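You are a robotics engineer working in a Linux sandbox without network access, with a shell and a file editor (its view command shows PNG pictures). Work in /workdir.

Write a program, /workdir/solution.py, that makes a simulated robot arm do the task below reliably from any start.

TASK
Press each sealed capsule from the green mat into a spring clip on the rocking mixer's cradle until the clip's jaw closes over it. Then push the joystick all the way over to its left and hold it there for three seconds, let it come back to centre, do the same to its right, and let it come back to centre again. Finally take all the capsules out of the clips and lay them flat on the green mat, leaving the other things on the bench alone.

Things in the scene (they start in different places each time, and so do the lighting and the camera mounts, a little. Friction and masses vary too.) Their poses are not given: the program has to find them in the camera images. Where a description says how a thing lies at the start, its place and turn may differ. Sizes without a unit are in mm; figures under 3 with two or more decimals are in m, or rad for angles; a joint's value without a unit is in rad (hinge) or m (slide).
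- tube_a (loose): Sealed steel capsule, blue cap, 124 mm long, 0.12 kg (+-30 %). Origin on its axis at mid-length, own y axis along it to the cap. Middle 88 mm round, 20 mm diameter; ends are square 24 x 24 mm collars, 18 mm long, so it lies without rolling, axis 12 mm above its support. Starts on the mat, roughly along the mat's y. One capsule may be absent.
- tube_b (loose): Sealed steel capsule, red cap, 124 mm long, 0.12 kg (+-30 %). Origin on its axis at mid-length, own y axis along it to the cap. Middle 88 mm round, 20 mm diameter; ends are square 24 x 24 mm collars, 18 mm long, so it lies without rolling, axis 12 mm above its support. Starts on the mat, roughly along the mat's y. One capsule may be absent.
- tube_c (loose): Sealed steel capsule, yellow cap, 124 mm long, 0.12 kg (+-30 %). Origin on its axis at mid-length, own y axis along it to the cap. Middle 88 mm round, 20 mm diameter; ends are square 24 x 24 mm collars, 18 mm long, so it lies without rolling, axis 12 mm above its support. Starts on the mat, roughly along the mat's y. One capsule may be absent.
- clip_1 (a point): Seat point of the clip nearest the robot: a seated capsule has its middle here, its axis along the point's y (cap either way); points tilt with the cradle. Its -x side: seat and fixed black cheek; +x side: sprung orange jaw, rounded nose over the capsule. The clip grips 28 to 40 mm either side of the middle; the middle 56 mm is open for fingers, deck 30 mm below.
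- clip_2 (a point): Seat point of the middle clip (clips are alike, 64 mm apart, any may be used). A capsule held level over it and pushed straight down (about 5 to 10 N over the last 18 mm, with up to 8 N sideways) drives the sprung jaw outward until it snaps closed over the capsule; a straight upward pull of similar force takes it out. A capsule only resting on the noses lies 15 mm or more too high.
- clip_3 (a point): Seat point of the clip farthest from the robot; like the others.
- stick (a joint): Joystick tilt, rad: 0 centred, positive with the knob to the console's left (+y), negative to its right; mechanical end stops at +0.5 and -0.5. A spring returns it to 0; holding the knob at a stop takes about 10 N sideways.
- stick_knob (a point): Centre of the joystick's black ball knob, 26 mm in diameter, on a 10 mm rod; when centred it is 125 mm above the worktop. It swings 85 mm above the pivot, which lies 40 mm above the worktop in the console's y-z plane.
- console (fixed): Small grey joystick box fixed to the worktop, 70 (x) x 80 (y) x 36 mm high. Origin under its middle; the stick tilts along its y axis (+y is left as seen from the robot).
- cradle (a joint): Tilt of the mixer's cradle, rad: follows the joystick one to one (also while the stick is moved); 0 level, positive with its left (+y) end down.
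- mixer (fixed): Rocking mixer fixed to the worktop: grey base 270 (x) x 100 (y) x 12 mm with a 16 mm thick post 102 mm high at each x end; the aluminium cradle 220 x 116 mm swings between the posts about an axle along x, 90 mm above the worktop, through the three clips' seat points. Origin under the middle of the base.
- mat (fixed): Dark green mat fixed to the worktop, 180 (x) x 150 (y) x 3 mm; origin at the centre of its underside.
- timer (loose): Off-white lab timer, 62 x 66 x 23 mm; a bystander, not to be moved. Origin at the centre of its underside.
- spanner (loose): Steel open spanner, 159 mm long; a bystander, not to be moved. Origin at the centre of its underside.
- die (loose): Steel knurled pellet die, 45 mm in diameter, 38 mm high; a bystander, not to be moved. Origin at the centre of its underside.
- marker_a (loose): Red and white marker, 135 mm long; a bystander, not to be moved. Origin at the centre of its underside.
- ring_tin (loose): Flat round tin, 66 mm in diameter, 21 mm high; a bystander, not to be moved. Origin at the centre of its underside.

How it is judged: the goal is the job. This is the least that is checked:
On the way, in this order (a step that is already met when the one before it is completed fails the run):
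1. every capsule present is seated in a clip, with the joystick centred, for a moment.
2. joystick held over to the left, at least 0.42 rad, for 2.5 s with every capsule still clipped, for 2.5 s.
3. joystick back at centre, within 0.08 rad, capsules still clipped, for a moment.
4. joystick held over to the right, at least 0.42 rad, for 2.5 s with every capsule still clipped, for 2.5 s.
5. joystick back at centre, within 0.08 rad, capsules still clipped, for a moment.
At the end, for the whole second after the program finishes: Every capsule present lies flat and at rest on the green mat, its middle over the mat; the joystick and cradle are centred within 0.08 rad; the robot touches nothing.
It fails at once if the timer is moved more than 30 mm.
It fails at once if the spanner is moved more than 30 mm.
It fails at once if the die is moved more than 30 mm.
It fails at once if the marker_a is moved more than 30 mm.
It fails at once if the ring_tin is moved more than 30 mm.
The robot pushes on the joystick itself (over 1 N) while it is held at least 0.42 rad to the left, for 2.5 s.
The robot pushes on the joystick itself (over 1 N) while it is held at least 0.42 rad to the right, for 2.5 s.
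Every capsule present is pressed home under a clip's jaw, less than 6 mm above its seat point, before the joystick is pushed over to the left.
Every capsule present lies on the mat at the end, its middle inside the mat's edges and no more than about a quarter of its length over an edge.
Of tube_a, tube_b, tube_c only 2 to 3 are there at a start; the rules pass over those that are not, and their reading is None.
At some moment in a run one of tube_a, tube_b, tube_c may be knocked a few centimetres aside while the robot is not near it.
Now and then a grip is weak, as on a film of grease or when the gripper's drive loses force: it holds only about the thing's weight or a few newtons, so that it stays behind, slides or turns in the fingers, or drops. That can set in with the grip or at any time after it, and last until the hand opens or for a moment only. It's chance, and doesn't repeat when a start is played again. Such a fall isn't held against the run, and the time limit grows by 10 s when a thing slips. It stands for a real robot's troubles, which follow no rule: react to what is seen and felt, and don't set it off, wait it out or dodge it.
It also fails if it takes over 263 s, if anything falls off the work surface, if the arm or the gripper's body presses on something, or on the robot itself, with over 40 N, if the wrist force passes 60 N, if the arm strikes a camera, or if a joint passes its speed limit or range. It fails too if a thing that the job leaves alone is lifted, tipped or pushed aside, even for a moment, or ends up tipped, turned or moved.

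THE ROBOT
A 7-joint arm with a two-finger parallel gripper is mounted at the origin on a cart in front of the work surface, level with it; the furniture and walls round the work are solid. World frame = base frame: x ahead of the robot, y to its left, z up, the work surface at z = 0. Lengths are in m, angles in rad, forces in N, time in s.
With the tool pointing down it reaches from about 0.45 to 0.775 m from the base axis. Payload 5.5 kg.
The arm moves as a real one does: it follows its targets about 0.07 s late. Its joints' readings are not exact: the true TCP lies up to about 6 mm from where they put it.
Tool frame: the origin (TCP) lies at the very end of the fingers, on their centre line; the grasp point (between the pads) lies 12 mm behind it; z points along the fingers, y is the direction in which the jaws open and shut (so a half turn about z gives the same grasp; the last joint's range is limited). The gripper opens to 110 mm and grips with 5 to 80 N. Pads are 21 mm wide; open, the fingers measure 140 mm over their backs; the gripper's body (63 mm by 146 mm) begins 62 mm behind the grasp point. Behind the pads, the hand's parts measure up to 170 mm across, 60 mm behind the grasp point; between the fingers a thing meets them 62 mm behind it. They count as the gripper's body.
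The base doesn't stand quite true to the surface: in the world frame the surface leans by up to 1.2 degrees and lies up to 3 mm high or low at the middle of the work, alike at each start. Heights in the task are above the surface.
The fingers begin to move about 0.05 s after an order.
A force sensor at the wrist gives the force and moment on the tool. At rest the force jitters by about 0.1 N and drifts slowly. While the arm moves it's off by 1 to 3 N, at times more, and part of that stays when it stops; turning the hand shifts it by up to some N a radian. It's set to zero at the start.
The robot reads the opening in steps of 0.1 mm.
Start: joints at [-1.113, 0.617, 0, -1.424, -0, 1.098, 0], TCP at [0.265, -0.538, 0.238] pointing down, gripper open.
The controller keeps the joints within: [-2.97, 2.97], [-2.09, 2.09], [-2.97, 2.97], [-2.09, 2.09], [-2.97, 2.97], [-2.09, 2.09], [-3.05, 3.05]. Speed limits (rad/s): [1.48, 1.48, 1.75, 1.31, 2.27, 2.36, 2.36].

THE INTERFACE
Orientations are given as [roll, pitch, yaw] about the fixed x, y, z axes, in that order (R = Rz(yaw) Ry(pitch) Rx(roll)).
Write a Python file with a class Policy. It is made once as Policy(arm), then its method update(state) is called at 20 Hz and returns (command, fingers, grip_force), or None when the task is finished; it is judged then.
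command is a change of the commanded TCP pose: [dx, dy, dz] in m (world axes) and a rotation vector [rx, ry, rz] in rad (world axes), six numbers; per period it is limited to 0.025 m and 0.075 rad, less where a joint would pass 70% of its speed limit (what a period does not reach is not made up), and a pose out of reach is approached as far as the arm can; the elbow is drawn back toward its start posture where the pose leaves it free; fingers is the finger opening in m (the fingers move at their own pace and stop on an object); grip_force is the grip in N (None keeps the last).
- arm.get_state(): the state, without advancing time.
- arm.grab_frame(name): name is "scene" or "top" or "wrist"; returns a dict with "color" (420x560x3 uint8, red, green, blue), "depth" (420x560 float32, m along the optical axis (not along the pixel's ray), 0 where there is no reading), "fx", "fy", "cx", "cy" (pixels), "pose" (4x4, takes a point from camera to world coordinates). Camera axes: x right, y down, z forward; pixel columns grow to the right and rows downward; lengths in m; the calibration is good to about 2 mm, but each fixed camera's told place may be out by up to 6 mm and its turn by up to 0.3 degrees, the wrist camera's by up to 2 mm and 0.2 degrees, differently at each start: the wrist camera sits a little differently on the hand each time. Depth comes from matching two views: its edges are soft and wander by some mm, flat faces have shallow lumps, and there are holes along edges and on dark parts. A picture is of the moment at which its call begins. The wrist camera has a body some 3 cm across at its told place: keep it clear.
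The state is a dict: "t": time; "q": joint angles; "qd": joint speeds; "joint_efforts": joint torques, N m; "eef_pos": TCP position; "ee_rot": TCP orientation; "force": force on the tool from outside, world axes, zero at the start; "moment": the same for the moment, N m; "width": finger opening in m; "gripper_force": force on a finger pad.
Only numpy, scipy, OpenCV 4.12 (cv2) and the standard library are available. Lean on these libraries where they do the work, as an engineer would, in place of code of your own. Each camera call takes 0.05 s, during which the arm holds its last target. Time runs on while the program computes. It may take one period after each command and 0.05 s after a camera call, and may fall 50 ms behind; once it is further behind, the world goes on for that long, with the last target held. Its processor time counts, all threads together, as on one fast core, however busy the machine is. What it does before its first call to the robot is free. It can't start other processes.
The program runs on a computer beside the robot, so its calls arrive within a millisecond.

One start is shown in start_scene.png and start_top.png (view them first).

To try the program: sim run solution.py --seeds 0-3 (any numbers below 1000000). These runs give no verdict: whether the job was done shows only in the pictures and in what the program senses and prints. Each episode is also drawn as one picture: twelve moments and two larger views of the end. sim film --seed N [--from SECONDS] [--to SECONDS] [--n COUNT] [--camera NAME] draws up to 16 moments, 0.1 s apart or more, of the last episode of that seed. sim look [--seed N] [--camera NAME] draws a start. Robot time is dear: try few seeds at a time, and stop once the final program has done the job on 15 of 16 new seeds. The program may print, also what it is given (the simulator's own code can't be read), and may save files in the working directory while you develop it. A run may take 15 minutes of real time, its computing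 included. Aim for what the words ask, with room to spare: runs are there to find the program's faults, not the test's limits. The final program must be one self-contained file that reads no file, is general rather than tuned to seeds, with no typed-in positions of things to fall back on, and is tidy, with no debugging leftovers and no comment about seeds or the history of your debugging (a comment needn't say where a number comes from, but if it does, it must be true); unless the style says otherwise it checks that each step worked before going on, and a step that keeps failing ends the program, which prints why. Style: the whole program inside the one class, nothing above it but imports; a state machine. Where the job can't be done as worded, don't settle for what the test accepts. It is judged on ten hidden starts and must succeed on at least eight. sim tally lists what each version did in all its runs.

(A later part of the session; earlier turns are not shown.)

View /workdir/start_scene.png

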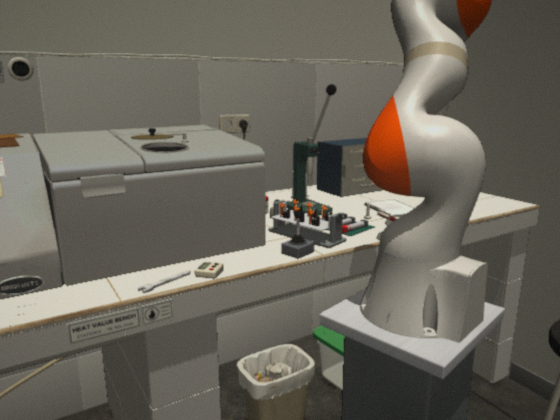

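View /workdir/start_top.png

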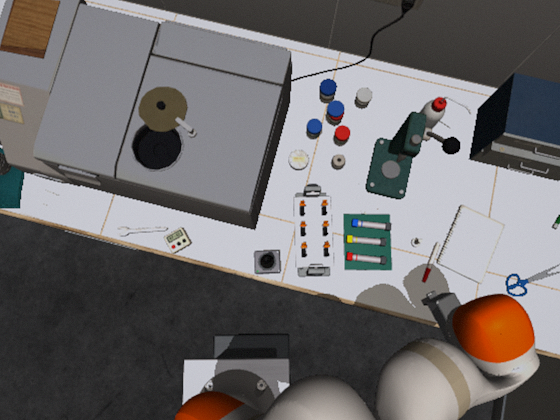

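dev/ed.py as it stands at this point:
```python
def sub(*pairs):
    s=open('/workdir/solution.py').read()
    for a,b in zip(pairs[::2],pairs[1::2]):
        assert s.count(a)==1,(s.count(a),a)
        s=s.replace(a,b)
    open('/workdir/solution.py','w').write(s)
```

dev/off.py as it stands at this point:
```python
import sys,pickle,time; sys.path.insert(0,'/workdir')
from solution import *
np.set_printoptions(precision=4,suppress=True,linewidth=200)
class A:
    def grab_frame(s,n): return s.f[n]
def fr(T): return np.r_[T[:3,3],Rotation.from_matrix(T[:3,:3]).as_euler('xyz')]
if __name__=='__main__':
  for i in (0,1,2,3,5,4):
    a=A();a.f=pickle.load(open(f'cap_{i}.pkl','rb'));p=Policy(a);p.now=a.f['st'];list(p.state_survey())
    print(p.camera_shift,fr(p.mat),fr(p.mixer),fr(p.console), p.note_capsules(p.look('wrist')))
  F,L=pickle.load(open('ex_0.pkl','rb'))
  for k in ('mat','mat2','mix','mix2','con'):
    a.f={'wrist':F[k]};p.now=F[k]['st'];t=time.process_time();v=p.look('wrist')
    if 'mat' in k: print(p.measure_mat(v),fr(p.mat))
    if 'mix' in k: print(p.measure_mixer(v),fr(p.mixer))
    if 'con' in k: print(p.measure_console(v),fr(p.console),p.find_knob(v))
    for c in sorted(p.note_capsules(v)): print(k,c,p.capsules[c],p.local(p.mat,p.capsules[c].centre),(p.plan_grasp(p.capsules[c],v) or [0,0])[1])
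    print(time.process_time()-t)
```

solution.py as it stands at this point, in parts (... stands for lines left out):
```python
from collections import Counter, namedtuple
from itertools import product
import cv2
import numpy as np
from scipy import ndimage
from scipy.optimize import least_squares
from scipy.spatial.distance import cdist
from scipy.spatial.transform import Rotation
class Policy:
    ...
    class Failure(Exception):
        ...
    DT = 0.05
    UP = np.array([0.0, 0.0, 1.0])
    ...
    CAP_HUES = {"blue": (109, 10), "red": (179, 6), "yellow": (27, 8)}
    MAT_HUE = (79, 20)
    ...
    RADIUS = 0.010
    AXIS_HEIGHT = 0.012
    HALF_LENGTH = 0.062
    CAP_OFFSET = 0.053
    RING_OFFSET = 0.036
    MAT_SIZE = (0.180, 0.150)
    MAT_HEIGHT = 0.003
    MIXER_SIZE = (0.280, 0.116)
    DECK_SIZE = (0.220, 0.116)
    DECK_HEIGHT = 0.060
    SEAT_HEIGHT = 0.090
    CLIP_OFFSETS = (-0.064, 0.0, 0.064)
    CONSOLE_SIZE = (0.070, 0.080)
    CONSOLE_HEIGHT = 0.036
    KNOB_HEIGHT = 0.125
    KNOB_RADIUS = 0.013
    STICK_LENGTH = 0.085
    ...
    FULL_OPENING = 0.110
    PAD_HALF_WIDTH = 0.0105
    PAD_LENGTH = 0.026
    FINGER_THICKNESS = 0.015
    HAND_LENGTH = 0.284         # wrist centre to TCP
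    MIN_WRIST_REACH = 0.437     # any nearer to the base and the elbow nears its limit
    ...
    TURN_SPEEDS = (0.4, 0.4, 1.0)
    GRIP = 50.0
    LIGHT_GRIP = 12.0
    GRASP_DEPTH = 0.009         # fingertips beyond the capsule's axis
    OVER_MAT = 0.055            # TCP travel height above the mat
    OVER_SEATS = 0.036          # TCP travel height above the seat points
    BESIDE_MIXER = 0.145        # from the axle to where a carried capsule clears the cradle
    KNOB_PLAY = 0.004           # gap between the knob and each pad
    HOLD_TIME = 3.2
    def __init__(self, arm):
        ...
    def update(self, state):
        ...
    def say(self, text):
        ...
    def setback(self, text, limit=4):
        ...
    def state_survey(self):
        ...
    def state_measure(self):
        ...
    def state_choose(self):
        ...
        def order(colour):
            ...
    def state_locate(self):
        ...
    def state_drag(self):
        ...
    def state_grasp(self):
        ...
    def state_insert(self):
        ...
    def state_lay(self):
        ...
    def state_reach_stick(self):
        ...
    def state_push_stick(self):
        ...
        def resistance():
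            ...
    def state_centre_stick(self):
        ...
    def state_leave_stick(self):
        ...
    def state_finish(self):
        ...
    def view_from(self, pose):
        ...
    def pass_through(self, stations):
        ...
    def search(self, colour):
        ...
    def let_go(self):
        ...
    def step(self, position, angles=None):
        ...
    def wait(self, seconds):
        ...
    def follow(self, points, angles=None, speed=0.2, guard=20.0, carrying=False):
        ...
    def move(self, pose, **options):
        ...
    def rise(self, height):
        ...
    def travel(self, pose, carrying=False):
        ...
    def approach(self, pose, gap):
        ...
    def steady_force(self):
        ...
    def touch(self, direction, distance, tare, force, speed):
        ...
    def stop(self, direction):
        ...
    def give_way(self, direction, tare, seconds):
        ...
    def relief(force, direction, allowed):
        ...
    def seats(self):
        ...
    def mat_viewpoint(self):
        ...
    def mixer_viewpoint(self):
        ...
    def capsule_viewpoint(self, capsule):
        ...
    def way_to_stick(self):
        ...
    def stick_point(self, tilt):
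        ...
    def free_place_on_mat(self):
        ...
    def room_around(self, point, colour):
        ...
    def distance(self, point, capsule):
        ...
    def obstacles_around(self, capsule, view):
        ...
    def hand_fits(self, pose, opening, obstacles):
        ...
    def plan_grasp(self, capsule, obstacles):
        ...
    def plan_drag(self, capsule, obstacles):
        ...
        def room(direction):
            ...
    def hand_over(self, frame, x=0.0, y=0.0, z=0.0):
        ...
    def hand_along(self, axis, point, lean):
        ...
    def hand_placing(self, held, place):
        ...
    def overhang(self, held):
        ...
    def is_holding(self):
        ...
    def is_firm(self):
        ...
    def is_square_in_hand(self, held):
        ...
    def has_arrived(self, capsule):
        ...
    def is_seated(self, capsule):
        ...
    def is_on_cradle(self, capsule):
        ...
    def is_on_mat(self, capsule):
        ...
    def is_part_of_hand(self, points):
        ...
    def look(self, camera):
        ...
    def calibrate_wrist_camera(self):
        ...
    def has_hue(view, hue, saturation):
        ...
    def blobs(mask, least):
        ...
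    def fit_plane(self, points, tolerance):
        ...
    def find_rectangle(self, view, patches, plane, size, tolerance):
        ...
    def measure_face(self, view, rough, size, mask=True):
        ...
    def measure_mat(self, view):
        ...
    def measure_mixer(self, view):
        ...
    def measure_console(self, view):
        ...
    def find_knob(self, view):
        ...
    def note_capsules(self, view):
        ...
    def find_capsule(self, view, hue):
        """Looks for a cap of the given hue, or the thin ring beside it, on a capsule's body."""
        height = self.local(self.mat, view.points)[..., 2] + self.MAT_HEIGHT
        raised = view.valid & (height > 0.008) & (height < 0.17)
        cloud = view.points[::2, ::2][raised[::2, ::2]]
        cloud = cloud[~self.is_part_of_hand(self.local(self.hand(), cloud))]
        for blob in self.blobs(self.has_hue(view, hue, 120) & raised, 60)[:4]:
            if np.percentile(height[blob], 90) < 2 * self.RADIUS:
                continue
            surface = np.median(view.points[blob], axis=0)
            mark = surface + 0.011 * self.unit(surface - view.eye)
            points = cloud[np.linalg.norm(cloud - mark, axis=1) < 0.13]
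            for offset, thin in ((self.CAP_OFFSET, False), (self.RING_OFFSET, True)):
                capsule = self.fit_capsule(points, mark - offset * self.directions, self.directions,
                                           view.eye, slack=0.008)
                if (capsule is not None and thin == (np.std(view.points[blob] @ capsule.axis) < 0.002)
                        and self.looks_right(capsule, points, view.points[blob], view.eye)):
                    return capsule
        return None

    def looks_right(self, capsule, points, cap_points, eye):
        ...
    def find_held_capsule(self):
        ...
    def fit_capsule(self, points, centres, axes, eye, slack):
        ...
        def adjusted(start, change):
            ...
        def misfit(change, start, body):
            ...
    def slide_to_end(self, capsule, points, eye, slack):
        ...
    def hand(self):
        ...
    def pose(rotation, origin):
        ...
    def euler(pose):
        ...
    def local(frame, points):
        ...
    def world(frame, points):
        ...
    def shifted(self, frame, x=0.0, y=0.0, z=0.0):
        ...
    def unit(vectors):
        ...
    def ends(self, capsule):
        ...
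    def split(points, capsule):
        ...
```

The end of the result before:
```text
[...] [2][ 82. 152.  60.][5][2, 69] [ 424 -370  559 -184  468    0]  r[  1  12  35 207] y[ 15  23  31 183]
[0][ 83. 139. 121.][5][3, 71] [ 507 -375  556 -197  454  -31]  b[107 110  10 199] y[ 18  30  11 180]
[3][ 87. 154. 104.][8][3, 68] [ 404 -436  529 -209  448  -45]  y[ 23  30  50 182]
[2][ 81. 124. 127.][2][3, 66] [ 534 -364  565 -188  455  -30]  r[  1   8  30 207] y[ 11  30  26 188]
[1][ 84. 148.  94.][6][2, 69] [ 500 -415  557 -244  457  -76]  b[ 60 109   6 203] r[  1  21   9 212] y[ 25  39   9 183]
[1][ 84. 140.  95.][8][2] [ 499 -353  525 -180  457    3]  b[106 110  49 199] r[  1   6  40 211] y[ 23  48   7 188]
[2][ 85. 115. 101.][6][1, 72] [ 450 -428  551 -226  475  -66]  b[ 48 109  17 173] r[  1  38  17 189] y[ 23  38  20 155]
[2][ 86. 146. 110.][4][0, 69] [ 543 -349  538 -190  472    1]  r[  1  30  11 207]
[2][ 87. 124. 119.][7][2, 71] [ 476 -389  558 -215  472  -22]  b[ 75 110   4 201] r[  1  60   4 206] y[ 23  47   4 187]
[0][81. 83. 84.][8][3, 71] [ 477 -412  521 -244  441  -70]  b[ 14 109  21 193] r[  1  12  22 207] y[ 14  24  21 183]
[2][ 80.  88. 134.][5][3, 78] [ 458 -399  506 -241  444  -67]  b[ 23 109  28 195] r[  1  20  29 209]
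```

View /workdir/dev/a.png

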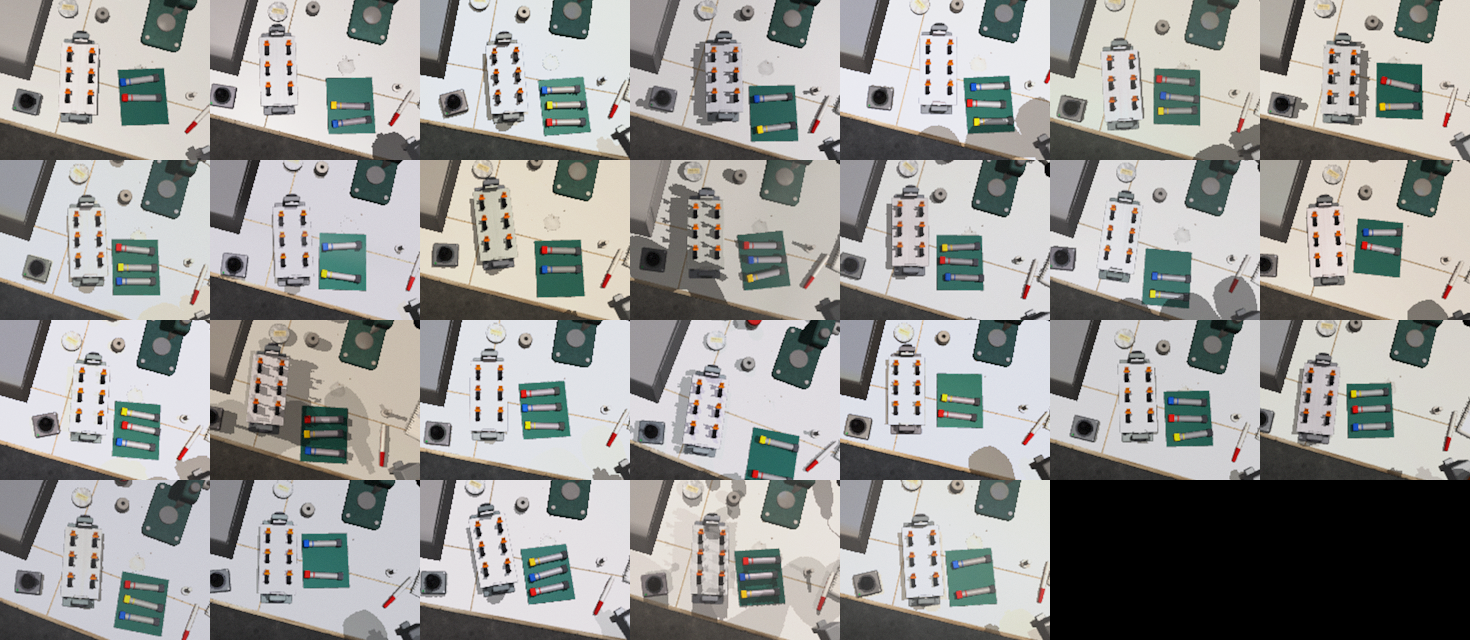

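```bash
cd /workdir/dev; python3 - <<'E'
from ed import sub
sub('self.has_hue(view, hue, 120)','self.has_hue(view, hue, 100)')
from off import *
import glob
o=[]
for n in sorted(glob.glob('cap_*.pkl')):
    a=A();a.f=pickle.load(open(n,'rb'));p=Policy(a);p.now=a.f['st'];p.position=p.now['eef_pos'];list(p.state_survey())
    T=p.fixtures
    def cl(pos,ang):
        Q=Rotation.from_euler('xyz',ang).inv().apply(T-pos)
        return np.sort(np.linalg.norm(np.maximum(abs(Q-[0,0,-.115])-[.0315,.073,.041],0),axis=1))[2],np.sort(np.linalg.norm(Q-[0,0,-.284],axis=1))[2],np.sort(np.linalg.norm(Q-[-.081,.016,-.138],axis=1))[2]
    V=p.mixer_viewpoint();W=[(V[:3,3],p.euler(V))]+p.way_to_stick()
    c1=np.min([cl(x[0]+(y[0]-x[0])*t,x[1]+(y[1]-x[1])*t) for x,y in zip(W,W[1:]) for t in np.linspace(0,1,20)],0)
    p.knob=p.world(p.console,[0,0,.089]);lean=np.clip((np.hypot(*p.knob[:2])-.437)/.284,-.2,.2);p.angles=W[-1][1]-[0,lean,0]
    c2=np.min([cl(p.stick_point(t),p.angles) for t in np.linspace(-.52,.52,11)],0)
    V=p.hand_over(p.mat,x=.058,z=.06); c3=cl(V[:3,3],p.euler(V));V=p.hand_over(p.mixer,x=.064,y=-.145,z=.036); c4=cl(V[:3,3],p.euler(V));V=p.hand_over(p.mixer,x=.064,z=-.009); c5=cl(V[:3,3],p.euler(V))
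    o.append(np.r_[c1,c2,c3[1],c4[1],c5[1]]*1000)
print(np.sort(o,0)[:5].round())
E
cat ../solution.py | sed -n 1,480p; awk 'length>110' ../solution.py
```

```text
[[ 53. 163. 116.  18. 134. 166. 175. 113. 112.]
 [ 54. 163. 117.  18. 134. 166. 178. 122. 113.]
 [ 54. 165. 119.  23. 135. 168. 182. 126. 113.]
 [ 55. 167. 121.  25. 135. 169. 190. 130. 116.]
 [ 55. 167. 122.  26. 136. 169. 192. 132. 125.]]
from collections import Counter, namedtuple
from itertools import product

import cv2
import numpy as np
from scipy import ndimage
from scipy.optimize import least_squares
from scipy.spatial.distance import cdist
from scipy.spatial.transform import Rotation


class Policy:
    """Clips the capsules into the mixer, rocks it with the joystick and unloads it.

    A state machine. Each state is a generator method, state_<name>, that yields one
    arm command per control period and returns the name of the next state.

        survey -> measure -> choose
        choose -> locate -> grasp -> insert | lay -> choose    (once per capsule)
                  locate -> drag -> choose                     (no room for the fingers)
        choose -> reach_stick -> push_stick <-> centre_stick -> leave_stick -> choose
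        choose -> finish -> done

    A step that keeps failing ends the program, which prints why.

    Poses are 4x4 matrices. The hand's attitude is kept as roll, pitch and an unwrapped
    yaw, so that the last joint is always turned the way that keeps it in range.
    """

    class Failure(Exception):
        """The job can't go on."""

    View = namedtuple("View", "points valid hsv eye")
    Capsule = namedtuple("Capsule", "centre axis")
    Grasp = namedtuple("Grasp", "pose opening")
    Drag = namedtuple("Drag", "pose direction")

    DT = 0.05
    UP = np.array([0.0, 0.0, 1.0])

    # OpenCV hues as (middle, half width).
    CAP_HUES = {"blue": (109, 10), "red": (179, 6), "yellow": (27, 8)}
    MAT_HUE = (79, 20)

    # The things.
    RADIUS = 0.010
    AXIS_HEIGHT = 0.012
    HALF_LENGTH = 0.062
    CAP_OFFSET = 0.053
    RING_OFFSET = 0.036
    MAT_SIZE = (0.180, 0.150)
    MAT_HEIGHT = 0.003
    MIXER_SIZE = (0.280, 0.116)
    DECK_SIZE = (0.220, 0.116)
    DECK_HEIGHT = 0.060
    SEAT_HEIGHT = 0.090
    CLIP_OFFSETS = (-0.064, 0.0, 0.064)
    CONSOLE_SIZE = (0.070, 0.080)
    CONSOLE_HEIGHT = 0.036
    KNOB_HEIGHT = 0.125
    KNOB_RADIUS = 0.013
    STICK_LENGTH = 0.085

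    # The hand.
    FULL_OPENING = 0.110
    PAD_HALF_WIDTH = 0.0105
    PAD_LENGTH = 0.026
    FINGER_THICKNESS = 0.015
    HAND_LENGTH = 0.284         # wrist centre to TCP
    MIN_WRIST_REACH = 0.437     # any nearer to the base and the elbow nears its limit

    # The way of working.
    TURN_SPEEDS = (0.4, 0.4, 1.0)
    GRIP = 50.0
    LIGHT_GRIP = 12.0
    GRASP_DEPTH = 0.009         # fingertips beyond the capsule's axis
    OVER_MAT = 0.055            # TCP travel height above the mat
    OVER_SEATS = 0.036          # TCP travel height above the seat points
    BESIDE_MIXER = 0.145        # from the axle to where a carried capsule clears the cradle
    KNOB_PLAY = 0.004           # gap between the knob and each pad
    HOLD_TIME = 3.2

    def __init__(self, arm):
        self.arm = arm
        self.state = "survey"
        self.steps = self.state_survey()
        self.tries = Counter()

        self.now = None
        self.position = None
        self.angles = None
        self.opening = self.FULL_OPENING
        self.grip = self.GRIP

        self.camera_shift = np.zeros(3)
        self.mat = self.mixer = self.console = self.knob = None
        self.fixtures = None    # points on the empty mixer and on the tall things round it
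        self.capsules = {}      # colour -> last known place
        self.unsure = set()     # colours that have to be looked for again
        self.colour = None      # the capsule being worked on
        self.plan = None
        self.blocked = []       # grasp points that the fingers couldn't reach
        self.destination = None
        self.sides = [1, -1]    # joystick pushes still to do: left, then right

        count = 3000
        heights = np.linspace(-1, 1, count)
        turns = np.arange(count) * np.pi * (3 - np.sqrt(5))
        rings = np.sqrt(1 - heights ** 2)
        self.directions = np.c_[rings * np.cos(turns), rings * np.sin(turns), heights]

    def update(self, state):
        self.now = state
        if self.position is None:
            roll, pitch, yaw = state["ee_rot"]
            self.position = np.array(state["eef_pos"])
            self.angles = np.array([roll % (2 * np.pi), pitch, yaw % (2 * np.pi)])
        while self.state not in ("done", "failed"):
            try:
                return next(self.steps), self.opening, self.grip
            except StopIteration as end:
                self.state = end.value
                if self.state != "done":
                    self.steps = getattr(self, "state_" + self.state)()
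            except self.Failure as failure:
                self.say(f"giving up: {failure}")
                self.state = "failed"
        return None

    def say(self, text):
        print(f"[{self.now['t']:6.1f} s] {self.state}: {text}")

    def setback(self, text, limit=4):
        """Reports a step that failed, and gives up if it has failed too often."""
        self.tries[text] += 1
        if self.tries[text] > limit:
            raise self.Failure(f"{text} ({self.tries[text]} times)")
        self.say(text)

    # ------------------------------------------------------------------ states

    def state_survey(self):
        """Finds the mat, the mixer and the console roughly, with the top camera."""
        yield from self.wait(self.DT)
        self.calibrate_wrist_camera()
        view = self.look("top")
        x, y, z = np.moveaxis(view.points, -1, 0)
        in_reach = view.valid & (x > 0.25) & (np.hypot(x, y) < 0.85)
        bench = self.fit_plane(view.points[in_reach & (abs(z) < 0.03)], 0.005)
        height = self.local(bench, view.points)[..., 2]
        green = in_reach & self.has_hue(view, self.MAT_HUE, 35) & (abs(height) < 0.012)
        # The capsules cut the mat into strips, which are joined up again here.
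        joined = ndimage.binary_closing(ndimage.binary_opening(green, np.ones((2, 2))), np.ones((15, 15)))
        patches = ([blob & green for blob in self.blobs(joined, 500)],
                   self.blobs(in_reach & (height > self.DECK_HEIGHT - 0.01) & (height < 0.12), 500),
                   self.blobs(in_reach & (abs(height - self.CONSOLE_HEIGHT) < 0.012), 100))
        sizes = self.MAT_SIZE, self.MIXER_SIZE, self.CONSOLE_SIZE
        levels = self.MAT_HEIGHT, self.SEAT_HEIGHT, self.CONSOLE_HEIGHT
        found = [self.find_rectangle(view, candidates, self.shifted(bench, z=level), size, 0.05)
                 for candidates, size, level in zip(patches, sizes, levels)]
        if any(pose is None for pose in found):
            self.setback("the top camera doesn't show the mat, the mixer and the console")
            return "survey"
        self.mat, self.mixer, self.console = found

        tall = view.points[in_reach & (height > 0.15)]
        arm = np.linspace([0.0, 0.0], self.position[:2], 20)
        self.fixtures = tall[cdist(tall[:, :2], arm).min(axis=1) > 0.16]
        return "measure"

    def state_measure(self):
        """Measures the mat, the capsules and the mixer closely, with the wrist camera."""
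        view = yield from self.view_from(self.mat_viewpoint())
        if not self.measure_mat(view):
            self.setback("the mat can't be measured")
            return "measure"
        self.note_capsules(view)
        if len(self.capsules) < 2:
            self.setback("fewer than two capsules are seen")
            return "measure"
        view = yield from self.view_from(self.mixer_viewpoint())
        if not self.measure_mixer(view):
            self.setback("the cradle can't be measured")
            return "measure"
        points = view.points[::2, ::2][view.valid[::2, ::2]]
        on_mixer = np.all(abs(self.local(self.mixer, points)) < [0.15, 0.06, 0.035], axis=1)
        self.fixtures = np.vstack([self.fixtures, points[on_mixer]])
        self.say("found capsules: " + ", ".join(self.capsules))
        return "choose"

    def state_choose(self):
        """Picks the next capsule that isn't where it belongs, or goes on to the next stage."""
        for colour in sorted(self.unsure):
            yield from self.search(colour)
        self.destination = "insert" if self.sides else "lay"
        waiting = [colour for colour, capsule in self.capsules.items() if not self.has_arrived(capsule)]
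        if not waiting:
            return "reach_stick" if self.sides else "finish"

        def order(colour):
            capsule = self.capsules[colour]
            return (self.is_seated(capsule), not self.is_on_cradle(capsule),
                    -min(self.room_around(capsule.centre, colour), 0.045), capsule.centre[0])

        self.colour = min(waiting, key=order)
        return "locate"

    def state_locate(self):
        """Looks at the capsule from just above it and plans the grasp."""
        expected = self.capsules[self.colour]
        view = yield from self.view_from(self.capsule_viewpoint(expected))
        if self.colour not in self.note_capsules(view):
            self.setback(f"the {self.colour} capsule isn't where it was")
            self.unsure.add(self.colour)
            return "choose"
        capsule = self.capsules[self.colour]
        if self.has_arrived(capsule):
            self.setback(f"the {self.colour} capsule is in place after all")
            return "choose"
        if np.linalg.norm(capsule.centre - expected.centre) > 0.015:
            self.setback(f"the {self.colour} capsule has moved")
            return "locate"
        obstacles = self.obstacles_around(capsule, view)
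        self.plan = self.plan_grasp(capsule, obstacles)
        if self.plan is not None:
            return "grasp"

        self.setback(f"no room for the fingers at the {self.colour} capsule", limit=5)
        for colour, other in self.capsules.items():
            if colour != self.colour and self.is_seated(other) and self.distance(capsule.centre, other) < 0.045:
                self.colour, self.destination = colour, "lay"
                return "locate"
        self.plan = self.plan_drag(capsule, obstacles)
        return "choose" if self.plan is None else "drag"

    def state_drag(self):
        """Frees a hemmed-in capsule by pressing the fingertips on it and drawing it aside."""
        pose, direction = self.plan
        rest = self.position[2] - pose[2, 3]
        gap = 0.012 + self.HALF_LENGTH * abs(self.capsules[self.colour].axis[2])
        self.opening = 0.0
        if (yield from self.approach(pose, gap)):
            tare = yield from self.steady_force()
            yield from self.touch(pose[:3, 2], gap + 0.004, tare, force=3.0, speed=0.009)
            start = self.position
            for _ in range(100):
                force = self.now["force"] - tare
                if np.linalg.norm(force) > 25.0 or (self.position - start) @ direction > 0.035:
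                    break
                pull = 0.0007 if np.linalg.norm(force) > 3.0 else 0.0001
                yield self.step(self.position + pull * direction + 1.2e-5 * (force[2] - 7.0) * self.UP)
        yield from self.move(self.shifted(self.hand(), z=-rest), speed=0.1, guard=np.inf)
        self.unsure = {colour for colour, capsule in self.capsules.items()
                       if self.distance(pose[:3, 3], capsule) < 0.07}
        return "choose"

    def state_grasp(self):
        """Takes hold of the capsule and lifts it clear of the mat or out of its clip."""
        capsule = self.capsules[self.colour]
        pose, self.opening = self.plan
        arrived = yield from self.approach(pose, 0.035)
        tare = yield from self.steady_force()
        if arrived:
            yield from self.touch(pose[:3, 2], 0.035, tare, force=4.0, speed=0.018)
        if np.linalg.norm(self.position - pose[:3, 3]) > 0.005:
            self.setback(f"the fingers are blocked on the way to the {self.colour} capsule")
            self.blocked.append(pose[:3, 3])
            yield from self.move(self.shifted(self.hand(), z=-0.04), speed=0.1, guard=np.inf)
            return "locate"

        self.blocked.clear()
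        self.opening, self.grip = 0.0, self.LIGHT_GRIP
        yield from self.give_way(pose[:3, 1], tare, 0.5)
        self.grip = self.GRIP
        yield from self.give_way(pose[:3, 1], tare, 0.25)
        if not self.is_firm():
            self.setback(f"no firm grip on the {self.colour} capsule", limit=6)
            yield from self.let_go()
            return "locate"

        if self.is_on_cradle(capsule):
            height = max(self.OVER_SEATS - self.local(self.mixer, self.position)[2], 0.02)
            snagged = yield from self.touch(self.mixer[:3, 2], height, tare, force=30.0, speed=0.04)
        else:
            # An end may lie under the cradle's edge: draw it out before going higher.
            nearest = self.local(self.mixer, self.ends(capsule))[:, 1].max()
            under = np.clip(nearest + self.DECK_SIZE[1] / 2 + 0.015, 0.0, 0.05)
            first = self.position + 0.026 * self.UP
            second = first - under * self.mixer[:3, 1]
            snagged = not (yield from self.follow([first, second, second + 0.026 * self.UP], speed=0.07))
        if snagged or not self.is_holding():
            self.setback(f"the {self.colour} capsule stayed behind")
            yield from self.let_go()
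            return "choose"
        return self.destination

    def state_insert(self):
        """Carries the capsule over a free clip, presses it home and checks the result."""
        yield from self.wait(0.2)
        if not (self.is_firm() and self.is_square_in_hand(self.find_held_capsule())):
            self.setback(f"the {self.colour} capsule sits badly in the fingers")
            return "lay"
        seat = max(self.seats(), key=lambda s: min(self.room_around(s[:3, 3], self.colour), 0.05))
        above = self.hand_over(seat, z=self.OVER_SEATS)
        arrived = yield from self.travel(above, carrying=True)
        yield from self.wait(0.2)
        held = self.find_held_capsule()
        if not arrived or not self.is_square_in_hand(held):
            self.setback(f"the {self.colour} capsule slipped on the way to its clip")
            return "lay"

        start = 0.026
        yield from self.move(self.hand_placing(held, self.shifted(seat, x=0.0005, z=start)), speed=0.08)
        tare = yield from self.steady_force()
        across, _, normal = seat[:3, :3].T
        height = start
        while height > -0.003 and self.is_holding():
            force = self.now["force"] - tare
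            if force @ normal > (6.0 if height < 0.003 else 22.0):
                yield from self.stop(-normal)
                break
            down = self.DT * (0.012 if height > 0.004 else 0.005)
            height -= down
            yield self.step(self.position - down * normal + self.relief(force, across, 12.0))
        yield from self.let_go()

        view = yield from self.view_from(self.mixer_viewpoint())
        if self.colour in self.note_capsules(view) and self.is_seated(self.capsules[self.colour]):
            self.say(f"the {self.colour} capsule is seated")
        else:
            self.setback(f"the {self.colour} capsule didn't seat")
        return "choose"

    def state_lay(self):
        """Lays the capsule on a free part of the mat and checks the result."""
        yield from self.wait(0.2)
        if self.is_holding():
            held = self.find_held_capsule()
            place = self.free_place_on_mat()
            hang = self.HALF_LENGTH if held is None else self.overhang(held)
            if hang > 0.008:
                yield from self.rise(hang)
            yield from self.travel(self.hand_over(place, z=self.OVER_MAT + hang), carrying=True)
            yield from self.wait(0.2)
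        if not self.is_holding():
            self.setback(f"the {self.colour} capsule dropped")
            yield from self.let_go()
            return "choose"

        held = self.find_held_capsule()
        if held is not None:
            pose = self.hand_placing(held, place)
            slope = abs(pose[2, :3] @ held.axis)
            pose[2, 3] += self.AXIS_HEIGHT + self.HALF_LENGTH * slope + 0.009
            yield from self.move(pose, speed=0.06, guard=8.0)
        tare = yield from self.steady_force()
        gap = self.local(self.mat, self.position)[2]
        yield from self.touch(-self.mat[:3, 2], gap, tare, force=3.0, speed=0.008)
        yield from self.let_go()

        view = yield from self.view_from(self.mat_viewpoint())
        if self.colour in self.note_capsules(view) and self.is_on_mat(self.capsules[self.colour]):
            self.say(f"the {self.colour} capsule lies on the mat")
        else:
            self.setback(f"the {self.colour} capsule doesn't lie well on the mat")
        return "choose"

    def state_reach_stick(self):
        """Puts the fingers loosely either side of the knob.

        There is little room beyond the joystick, so the hand comes with its thin side
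        forward, its camera toward the robot, and leaning back as far as the elbow allows.
        """
        self.opening, self.grip = 0.08, self.GRIP
        yield from self.pass_through(self.way_to_stick())
        yield from self.wait(0.3)
        view = self.look("wrist")
        knob = self.find_knob(view) if self.measure_console(view) else None
        if knob is None:
            self.setback("the joystick can't be measured")
            return "leave_stick"

        self.knob = knob
        self.opening = 2 * (self.KNOB_RADIUS + self.KNOB_PLAY)
        lean = np.clip((np.hypot(*knob[:2]) - self.MIN_WRIST_REACH) / self.HAND_LENGTH, -0.2, 0.2)
        yield from self.follow([knob + 0.025 * self.UP], self.angles - [0, lean, 0], speed=0.06)
        if not (yield from self.follow([self.stick_point(0.0)], speed=0.03, guard=6.0)):
            self.setback("the fingers don't pass the knob")
            return "leave_stick"
        return "push_stick"

    def state_push_stick(self):
        """Pushes the knob along its arc until the end stop is felt, and holds it there."""
        side = self.sides[0]
        name = "left" if side > 0 else "right"
        tare = yield from self.steady_force()

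        def resistance():
            return -side * (self.now["force"] - tare) @ self.console[:3, 1]

        tilt, limit = 0.0, 22.0
        while tilt < 0.6 and resistance() < limit:
            if tilt < 0.42:
                # Beyond what the spring alone will give at the end of the travel.
                limit = 22.0 if tilt < 0.3 else min(resistance() * 0.52 / tilt + 4.0, 25.0)
            tilt += 0.015 if tilt < 0.42 else 0.004
            yield self.step(self.stick_point(side * tilt))

        weakest, start = np.inf, self.now["t"]
        while self.now["t"] - start < self.HOLD_TIME:
            weakest = min(weakest, resistance())
            if resistance() > limit + 5.0:
                tilt -= 0.001
            yield self.step(self.stick_point(side * tilt))
        if 0.47 < tilt < 0.6 and weakest > 3.0:
            self.say(f"held the joystick at its {name} stop")
            self.sides.pop(0)
        else:
            self.setback(f"the joystick wasn't held at its {name} stop", limit=2)
        return "centre_stick"

    def state_centre_stick(self):
        """Lets the spring bring the knob back, and checks that it has."""
        offset = (self.position - self.stick_point(0.0)) @ self.console[:3, 1]
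        tilt = np.arcsin((offset - np.sign(offset) * self.KNOB_PLAY) / self.STICK_LENGTH)
        yield from self.follow([self.stick_point(t) for t in np.linspace(tilt, 0.0, 20)],
                               speed=0.04, guard=np.inf)
        while True:
            yield from self.wait(0.6)
            knob = self.find_knob(self.look("wrist"))
            if knob is not None and abs((knob - self.knob) @ self.console[:3, 1]) < 0.004:
                return "push_stick" if self.sides else "leave_stick"
            self.setback("the joystick isn't seen back at its centre")

    def state_leave_stick(self):
        """Lifts the hand off the knob and turns it back."""
        _, _, height = self.local(self.console, self.position)
        yield from self.rise(max(self.KNOB_HEIGHT - self.CONSOLE_HEIGHT + 0.03 - height, 0.0))
        yield from self.pass_through(reversed(self.way_to_stick()))
        view = yield from self.view_from(self.mixer_viewpoint())
        self.unsure = set(self.capsules)
        self.note_capsules(view)
        return "choose"

    def state_finish(self):
        """Takes a last look at all the capsules from clear above them."""
        view = yield from self.view_from(self.mat_viewpoint())
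        self.unsure = set(self.capsules)
        self.note_capsules(view)
        if self.unsure or not all(map(self.is_on_mat, self.capsules.values())):
            self.setback("not every capsule lies well on the mat")
            return "choose"
        self.say("all capsules are back on the mat")
        return "done"

    # ------------------------------------------------------------------ shared steps

    def view_from(self, pose):
        """Goes to a pose and takes a wrist picture with the fingers out of the way."""
        while not (yield from self.travel(pose)):
            self.setback("the hand ran into something", limit=2)
            yield from self.rise(0.03)
        self.opening, self.grip = self.FULL_OPENING, self.GRIP
        yield from self.wait(0.4)
        # The controller drops what it can't do in a period, so take up the pose it has come to.
        self.position, self.angles = np.array(self.now["eef_pos"]), self.euler(self.hand())
        return self.look("wrist")

    def pass_through(self, stations):
        for point, angles in stations:
            if not (yield from self.follow([point], angles)):
                raise self.Failure("the hand ran into something between the mixer and the joystick")

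    def search(self, colour):
        """Looks over the work from several places, nearest first, until the capsule is seen."""
        usual = [self.mat_viewpoint(), self.mixer_viewpoint()]
        usual.sort(key=lambda pose: np.linalg.norm(pose[:3, 3] - self.position))
        wider = [self.hand_over(self.mixer, x=x, y=y, z=0.12)
                 for x, y in ((0.0, -0.08), (-0.08, -0.14), (-0.06, 0.03), (0.05, -0.02))]
        for pose in usual + wider:
            if colour != self.colour and self.is_seated(other) and self.distance(capsule.centre, other) < 0.045:
```

```bash
cd /workdir/dev; python3 - <<'E'
from ed import sub
sub('''            if colour != self.colour and self.is_seated(other) and self.distance(capsule.centre, other) < 0.045:
''','''            in_the_way = other is not capsule and self.distance(capsule.centre, other) < 0.045
            if in_the_way and self.is_seated(other):
''',
'''        weakest, start = np.inf, self.now["t"]
''','''        held, start = True, self.now["t"]
''',
'''            weakest = min(weakest, resistance())
''','''            held = held and resistance() > 3.0 and self.now["width"] < self.opening + 0.003
''',
'if 0.47 < tilt < 0.6 and weakest > 3.0:','if held and 0.47 < tilt < 0.6:',
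'''            if tilt < 0.42:
                # Beyond what the spring alone will give at the end of the travel.
                limit = 22.0 if tilt < 0.3 else min(resistance() * 0.52 / tilt + 4.0, 25.0)
''','''            if 0.3 < tilt < 0.42:
                # The stop shows as more force than the spring alone would give at full travel.
                limit = min(resistance() * 0.52 / tilt + 4.0, 25.0)
''',
'''    TURN_SPEEDS = (0.4, 0.4, 1.0)
''','''    TURN_SPEEDS = (0.4, 0.4, 1.0)   # roll, pitch, yaw
''')
E
rm -f log_*; cd ..; sim run solution.py --seeds 1000-1007
```

```text
seed 1000: ran (153.78 s, 1.73 s of it while the program computed)
  peaks (forces smoothed over 0.04 s; joint_speed as a share of its limit): {'wrist_N': 20.11, 'joint_speed': 0.49}
  printed:
    [   4.6 s] measure: found capsules: blue, red, yellow
    [  20.6 s] insert: the yellow capsule is seated
    [  28.4 s] insert: the blue capsule sits badly in the fingers
    [  34.6 s] lay: the blue capsule lies on the mat
    [  49.4 s] insert: the blue capsule is seated
    [  65.4 s] insert: the red capsule is seated
    [  82.4 s] push_stick: held the joystick at its left stop
    [  91.1 s] push_stick: held the joystick at its right stop
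    [ 116.2 s] lay: the yellow capsule lies on the mat
    [ 122.0 s] grasp: no firm grip on the blue capsule
    [ 136.2 s] lay: the blue capsule lies on the mat
    [ 151.4 s] lay: the red capsule lies on the mat
    [ 152.4 s] finish: all capsules are back on the mat
seed 1001: ran (108.02 s, 0.82 s of it while the program computed)
  peaks (forces smoothed over 0.04 s; joint_speed as a share of its limit): {'wrist_N': 18.21, 'joint_speed': 0.42}
  printed:
    [   4.2 s] measure: found capsules: red, yellow
    [  19.7 s] insert: the yellow capsule is seated
    [  34.9 s] insert: the red capsule is seated
    [  52.0 s] push_stick: held the joystick at its left stop
    [  60.8 s] push_stick: held the joystick at its right stop
    [  77.3 s] grasp: no firm grip on the yellow capsule
    [  91.7 s] lay: the yellow capsule lies on the mat
    [ 105.7 s] lay: the red capsule lies on the mat
    [ 106.7 s] finish: all capsules are back on the mat
seed 1002: ran (114.59 s, 0.79 s of it while the program computed)
  peaks (forces smoothed over 0.04 s; joint_speed as a share of its limit): {'wrist_N': 21.79, 'joint_speed': 0.45}
  printed:
    [   4.1 s] measure: found capsules: red, yellow
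    [  19.7 s] insert: the yellow capsule is seated
    [  27.3 s] insert: the red capsule sits badly in the fingers
    [  33.6 s] lay: the red capsule lies on the mat
    [  47.9 s] insert: the red capsule is seated
    [  64.8 s] push_stick: held the joystick at its left stop
    [  73.3 s] push_stick: held the joystick at its right stop
    [  97.9 s] lay: the yellow capsule lies on the mat
    [ 112.3 s] lay: the red capsule lies on the mat
    [ 113.2 s] finish: all capsules are back on the mat
seed 1003: ran (104.71 s, 0.76 s of it while the program computed)
  peaks (forces smoothed over 0.04 s; joint_speed as a share of its limit): {'wrist_N': 18.51, 'joint_speed': 0.46}
  printed:
    [   4.3 s] measure: found capsules: blue, yellow
    [  20.9 s] insert: the blue capsule is seated
    [  37.1 s] insert: the yellow capsule is seated
    [  54.5 s] push_stick: held the joystick at its left stop
    [  63.1 s] push_stick: held the joystick at its right stop
    [  88.1 s] lay: the blue capsule lies on the mat
    [ 102.5 s] lay: the yellow capsule lies on the mat
    [ 103.4 s] finish: all capsules are back on the mat
seed 1004: ran (133.81 s, 2.01 s of it while the program computed)
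  peaks (forces smoothed over 0.04 s; joint_speed as a share of its limit): {'wrist_N': 17.52, 'joint_speed': 0.47}
  printed:
    [   4.6 s] measure: found capsules: blue, red, yellow
    [  20.4 s] insert: the blue capsule is seated
    [  35.9 s] insert: the red capsule is seated
    [  51.4 s] insert: the yellow capsule is seated
    [  68.5 s] push_stick: held the joystick at its left stop
    [  77.0 s] push_stick: held the joystick at its right stop
    [ 102.7 s] lay: the blue capsule lies on the mat
    [ 116.6 s] lay: the red capsule lies on the mat
    [ 131.3 s] lay: the yellow capsule lies on the mat
    [ 132.3 s] finish: all capsules are back on the mat
seed 1005: ran (101.63 s, 0.78 s of it while the program computed)
  peaks (forces smoothed over 0.04 s; joint_speed as a share of its limit): {'wrist_N': 23.62, 'joint_speed': 0.41}
  printed:
    [   4.4 s] measure: found capsules: red, yellow
    [  19.8 s] insert: the yellow capsule is seated
    [  35.2 s] insert: the red capsule is seated
    [  52.0 s] push_stick: held the joystick at its left stop
    [  60.4 s] push_stick: held the joystick at its right stop
    [  85.3 s] lay: the yellow capsule lies on the mat
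    [  99.3 s] lay: the red capsule lies on the mat
    [ 100.2 s] finish: all capsules are back on the mat
seed 1006: ran (104.34 s, 0.59 s of it while the program computed)
  peaks (forces smoothed over 0.04 s; joint_speed as a share of its limit): {'wrist_N': 20.77, 'joint_speed': 0.49}
  printed:
    [   4.7 s] measure: found capsules: red, yellow
    [  20.8 s] insert: the yellow capsule is seated
    [  36.5 s] insert: the red capsule is seated
    [  53.5 s] push_stick: held the joystick at its left stop
    [  61.9 s] push_stick: held the joystick at its right stop
    [  87.3 s] lay: the yellow capsule lies on the mat
    [ 102.0 s] lay: the red capsule lies on the mat
    [ 102.9 s] finish: all capsules are back on the mat
seed 1007: ran (133.82 s, 1.48 s of it while the program computed)
  peaks (forces smoothed over 0.04 s; joint_speed as a share of its limit): {'wrist_N': 20.37, 'joint_speed': 0.51}
  printed:
    [   4.3 s] measure: found capsules: blue, red, yellow
    [  19.9 s] insert: the yellow capsule is seated
    [  35.3 s] insert: the red capsule is seated
    [  37.6 s] locate: the blue capsule has moved
    [  52.4 s] insert: the blue capsule is seated
    [  69.1 s] push_stick: held the joystick at its left stop
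    [  77.5 s] push_stick: held the joystick at its right stop
    [ 102.6 s] lay: the yellow capsule lies on the mat
    [ 116.7 s] lay: the red capsule lies on the mat
    [ 131.4 s] lay: the blue capsule lies on the mat
    [ 132.4 s] finish: all capsules are back on the mat
seed 1000 drawn, picture: /workdir/pics/film_60_1000.png
seed 1001 drawn, picture: /workdir/pics/film_60_1001.png
seed 1002 drawn, picture: /workdir/pics/film_60_1002.png
seed 1003 drawn, picture: /workdir/pics/film_60_1003.png
seed 1004 drawn, picture: /workdir/pics/film_60_1004.png
seed 1005 drawn, picture: /workdir/pics/film_60_1005.png
seed 1006 drawn, picture: /workdir/pics/film_60_1006.png
seed 1007 drawn, picture: /workdir/pics/film_60_1007.png
8 run
```

```bash
cd /workdir; sim run solution.py --seeds 1008-1015 | grep -v drawn; sim tally | tail -4; sim film --seed 1004 --from 64 --to 79 --n 16 --camera wrist; python3 - <<'E'
import cv2,numpy as np,glob
ims=[cv2.resize(cv2.imread(glob.glob(f'pics/film_*_{s}.png')[0])[675:],(480,180),interpolation=cv2.INTER_AREA) for s in range(1000,1016)]
cv2.imwrite('dev/a.png',np.vstack([np.hstack(ims[i:i+4]) for i in range(0,16,4)]))
cv2.imwrite('dev/b.png',cv2.imread(glob.glob('pics/part_*_1004.png')[0]))
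E
```

View /workdir/dev/a.png

View /workdir/dev/b.png

```text
seed 1008: ran (104.36 s, 0.86 s of it while the program computed)
  peaks (forces smoothed over 0.04 s; joint_speed as a share of its limit): {'wrist_N': 19.87, 'joint_speed': 0.45}
  printed:
    [   4.7 s] measure: found capsules: blue, yellow
    [  20.3 s] insert: the blue capsule is seated
    [  22.6 s] locate: the yellow capsule has moved
    [  37.3 s] insert: the yellow capsule is seated
    [  54.6 s] push_stick: held the joystick at its left stop
    [  63.1 s] push_stick: held the joystick at its right stop
    [  88.3 s] lay: the blue capsule lies on the mat
    [ 102.1 s] lay: the yellow capsule lies on the mat
    [ 103.0 s] finish: all capsules are back on the mat
seed 1009: ran (129.8 s, 0.8 s of it while the program computed)
  peaks (forces smoothed over 0.04 s; joint_speed as a share of its limit): {'wrist_N': 24.42, 'joint_speed': 0.7}
  printed:
    [   4.7 s] measure: found capsules: blue, red
    [  10.7 s] grasp: no firm grip on the red capsule
    [  16.7 s] grasp: no firm grip on the red capsule
    [  32.1 s] insert: the red capsule is seated
    [  34.4 s] locate: the blue capsule has moved
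    [  38.0 s] grasp: the fingers are blocked on the way to the blue capsule
    [  39.9 s] locate: no room for the fingers at the blue capsule
    [  62.6 s] insert: the blue capsule is seated
    [  79.8 s] push_stick: held the joystick at its left stop
    [  88.4 s] push_stick: held the joystick at its right stop
    [ 113.7 s] lay: the red capsule lies on the mat
    [ 127.5 s] lay: the blue capsule lies on the mat
    [ 128.4 s] finish: all capsules are back on the mat
seed 1010: ran (102.12 s, 0.72 s of it while the program computed)
  peaks (forces smoothed over 0.04 s; joint_speed as a share of its limit): {'wrist_N': 20.86, 'joint_speed': 0.51}
  printed:
    [   4.5 s] measure: found capsules: blue, red
    [  20.2 s] insert: the red capsule is seated
    [  35.5 s] insert: the blue capsule is seated
    [  52.4 s] push_stick: held the joystick at its left stop
    [  60.9 s] push_stick: held the joystick at its right stop
    [  85.8 s] lay: the red capsule lies on the mat
    [  99.7 s] lay: the blue capsule lies on the mat
    [ 100.7 s] finish: all capsules are back on the mat
seed 1011: ran (110.17 s, 0.72 s of it while the program computed)
  peaks (forces smoothed over 0.04 s; joint_speed as a share of its limit): {'wrist_N': 20.64, 'joint_speed': 0.46}
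  printed:
    [   4.3 s] measure: found capsules: blue, red
    [  10.7 s] grasp: no firm grip on the blue capsule
    [  26.5 s] insert: the blue capsule is seated
    [  42.1 s] insert: the red capsule is seated
    [  59.3 s] push_stick: held the joystick at its left stop
    [  68.1 s] push_stick: held the joystick at its right stop
    [  93.1 s] lay: the blue capsule lies on the mat
    [ 107.8 s] lay: the red capsule lies on the mat
    [ 108.7 s] finish: all capsules are back on the mat
seed 1012: ran (135.03 s, 1.98 s of it while the program computed)
  peaks (forces smoothed over 0.04 s; joint_speed as a share of its limit): {'wrist_N': 20.49, 'joint_speed': 0.46}
  printed:
    [   4.3 s] measure: found capsules: blue, red, yellow
    [  20.5 s] insert: the blue capsule is seated
    [  36.5 s] insert: the red capsule is seated
    [  53.0 s] insert: the yellow capsule is seated
    [  69.8 s] push_stick: held the joystick at its left stop
    [  78.2 s] push_stick: held the joystick at its right stop
    [ 103.1 s] lay: the blue capsule lies on the mat
    [ 117.5 s] lay: the red capsule lies on the mat
    [ 132.5 s] lay: the yellow capsule lies on the mat
    [ 133.6 s] finish: all capsules are back on the mat
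seed 1013: ran (104.02 s, 0.67 s of it while the program computed)
  peaks (forces smoothed over 0.04 s; joint_speed as a share of its limit): {'wrist_N': 21.11, 'joint_speed': 0.44}
  printed:
    [   4.4 s] measure: found capsules: blue, red
    [  20.5 s] insert: the blue capsule is seated
    [  36.3 s] insert: the red capsule is seated
    [  53.4 s] push_stick: held the joystick at its left stop
    [  62.0 s] push_stick: held the joystick at its right stop
    [  87.0 s] lay: the blue capsule lies on the mat
    [ 101.7 s] lay: the red capsule lies on the mat
    [ 102.6 s] finish: all capsules are back on the mat
seed 1014: ran (135.51 s, 1.71 s of it while the program computed)
  peaks (forces smoothed over 0.04 s; joint_speed as a share of its limit): {'wrist_N': 19.72, 'joint_speed': 0.46}
  printed:
    [   4.5 s] measure: found capsules: blue, red, yellow
    [  20.7 s] insert: the blue capsule is seated
    [  36.8 s] insert: the yellow capsule is seated
    [  52.8 s] insert: the red capsule is seated
    [  69.8 s] push_stick: held the joystick at its left stop
    [  78.3 s] push_stick: held the joystick at its right stop
    [ 103.4 s] lay: the blue capsule lies on the mat
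    [ 117.8 s] lay: the yellow capsule lies on the mat
    [ 133.1 s] lay: the red capsule lies on the mat
    [ 134.1 s] finish: all capsules are back on the mat
seed 1015: ran (143.88 s, 1.23 s of it while the program computed)
  peaks (forces smoothed over 0.04 s; joint_speed as a share of its limit): {'wrist_N': 18.54, 'joint_speed': 0.51}
  printed:
    [   4.6 s] measure: found capsules: blue, red, yellow
    [  20.2 s] insert: the blue capsule is seated
    [  26.8 s] grasp: no firm grip on the red capsule
    [  42.6 s] insert: the red capsule is seated
    [  45.3 s] locate: the yellow capsule has moved
    [  60.7 s] insert: the yellow capsule is seated
    [  77.8 s] push_stick: held the joystick at its left stop
    [  86.3 s] push_stick: held the joystick at its right stop
    [ 111.6 s] lay: the blue capsule lies on the mat
    [ 126.0 s] lay: the red capsule lies on the mat
    [ 141.4 s] lay: the yellow capsule lies on the mat
    [ 142.4 s] finish: all capsules are back on the mat
8 run
version 10, dev/run.py: 4 runs, on seeds 13-16; peak wrist force 26 N, highest fall 84 mm, largest shift of a thing to be left alone 0 mm
version 11, dev/run.py: 4 runs, on seeds 17-20; peak wrist force 16 N, highest fall 79 mm, largest shift of a thing to be left alone 0 mm
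version 12, dev/cap.py: 20 runs, on seeds 20-39; peak wrist force 0 N, highest fall 0 mm, largest shift of a thing to be left alone 0 mm
version 13, solution.py as it stands: 16 runs, on seeds 1000-1015; peak wrist force 24 N, highest fall 0 mm, largest shift of a thing to be left alone 0 mm
picture: /workdir/pics/part_3_1004.png
```

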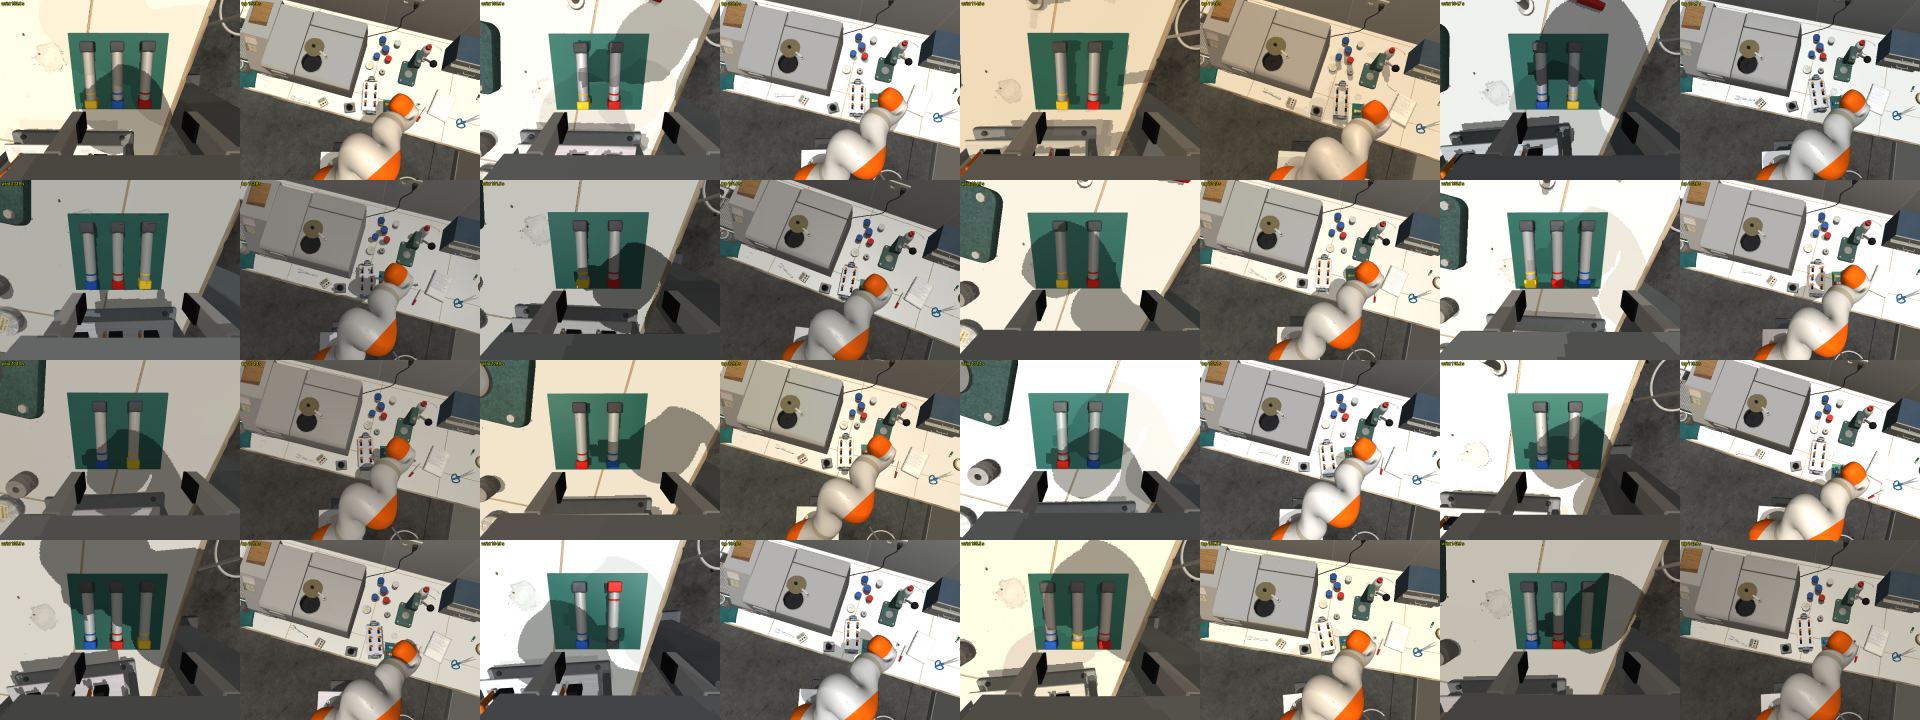

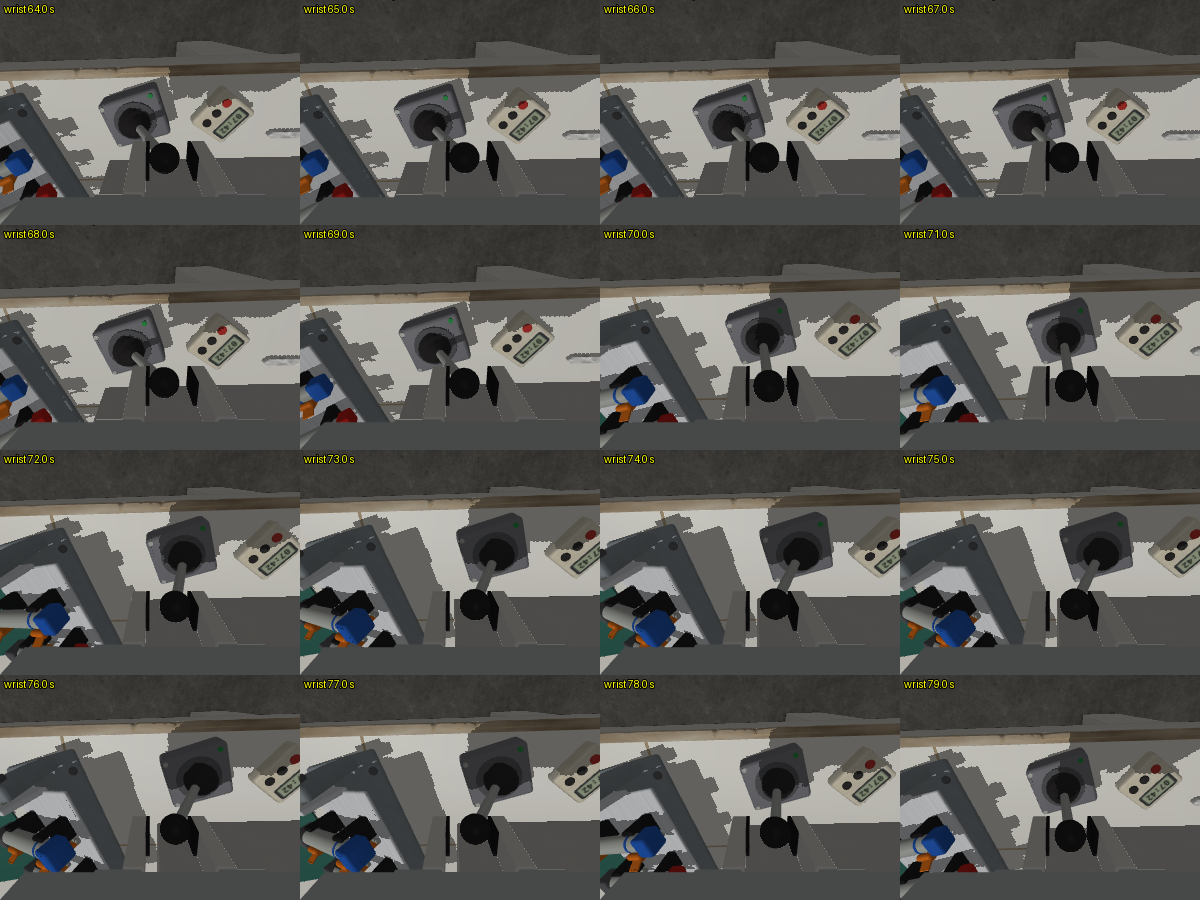

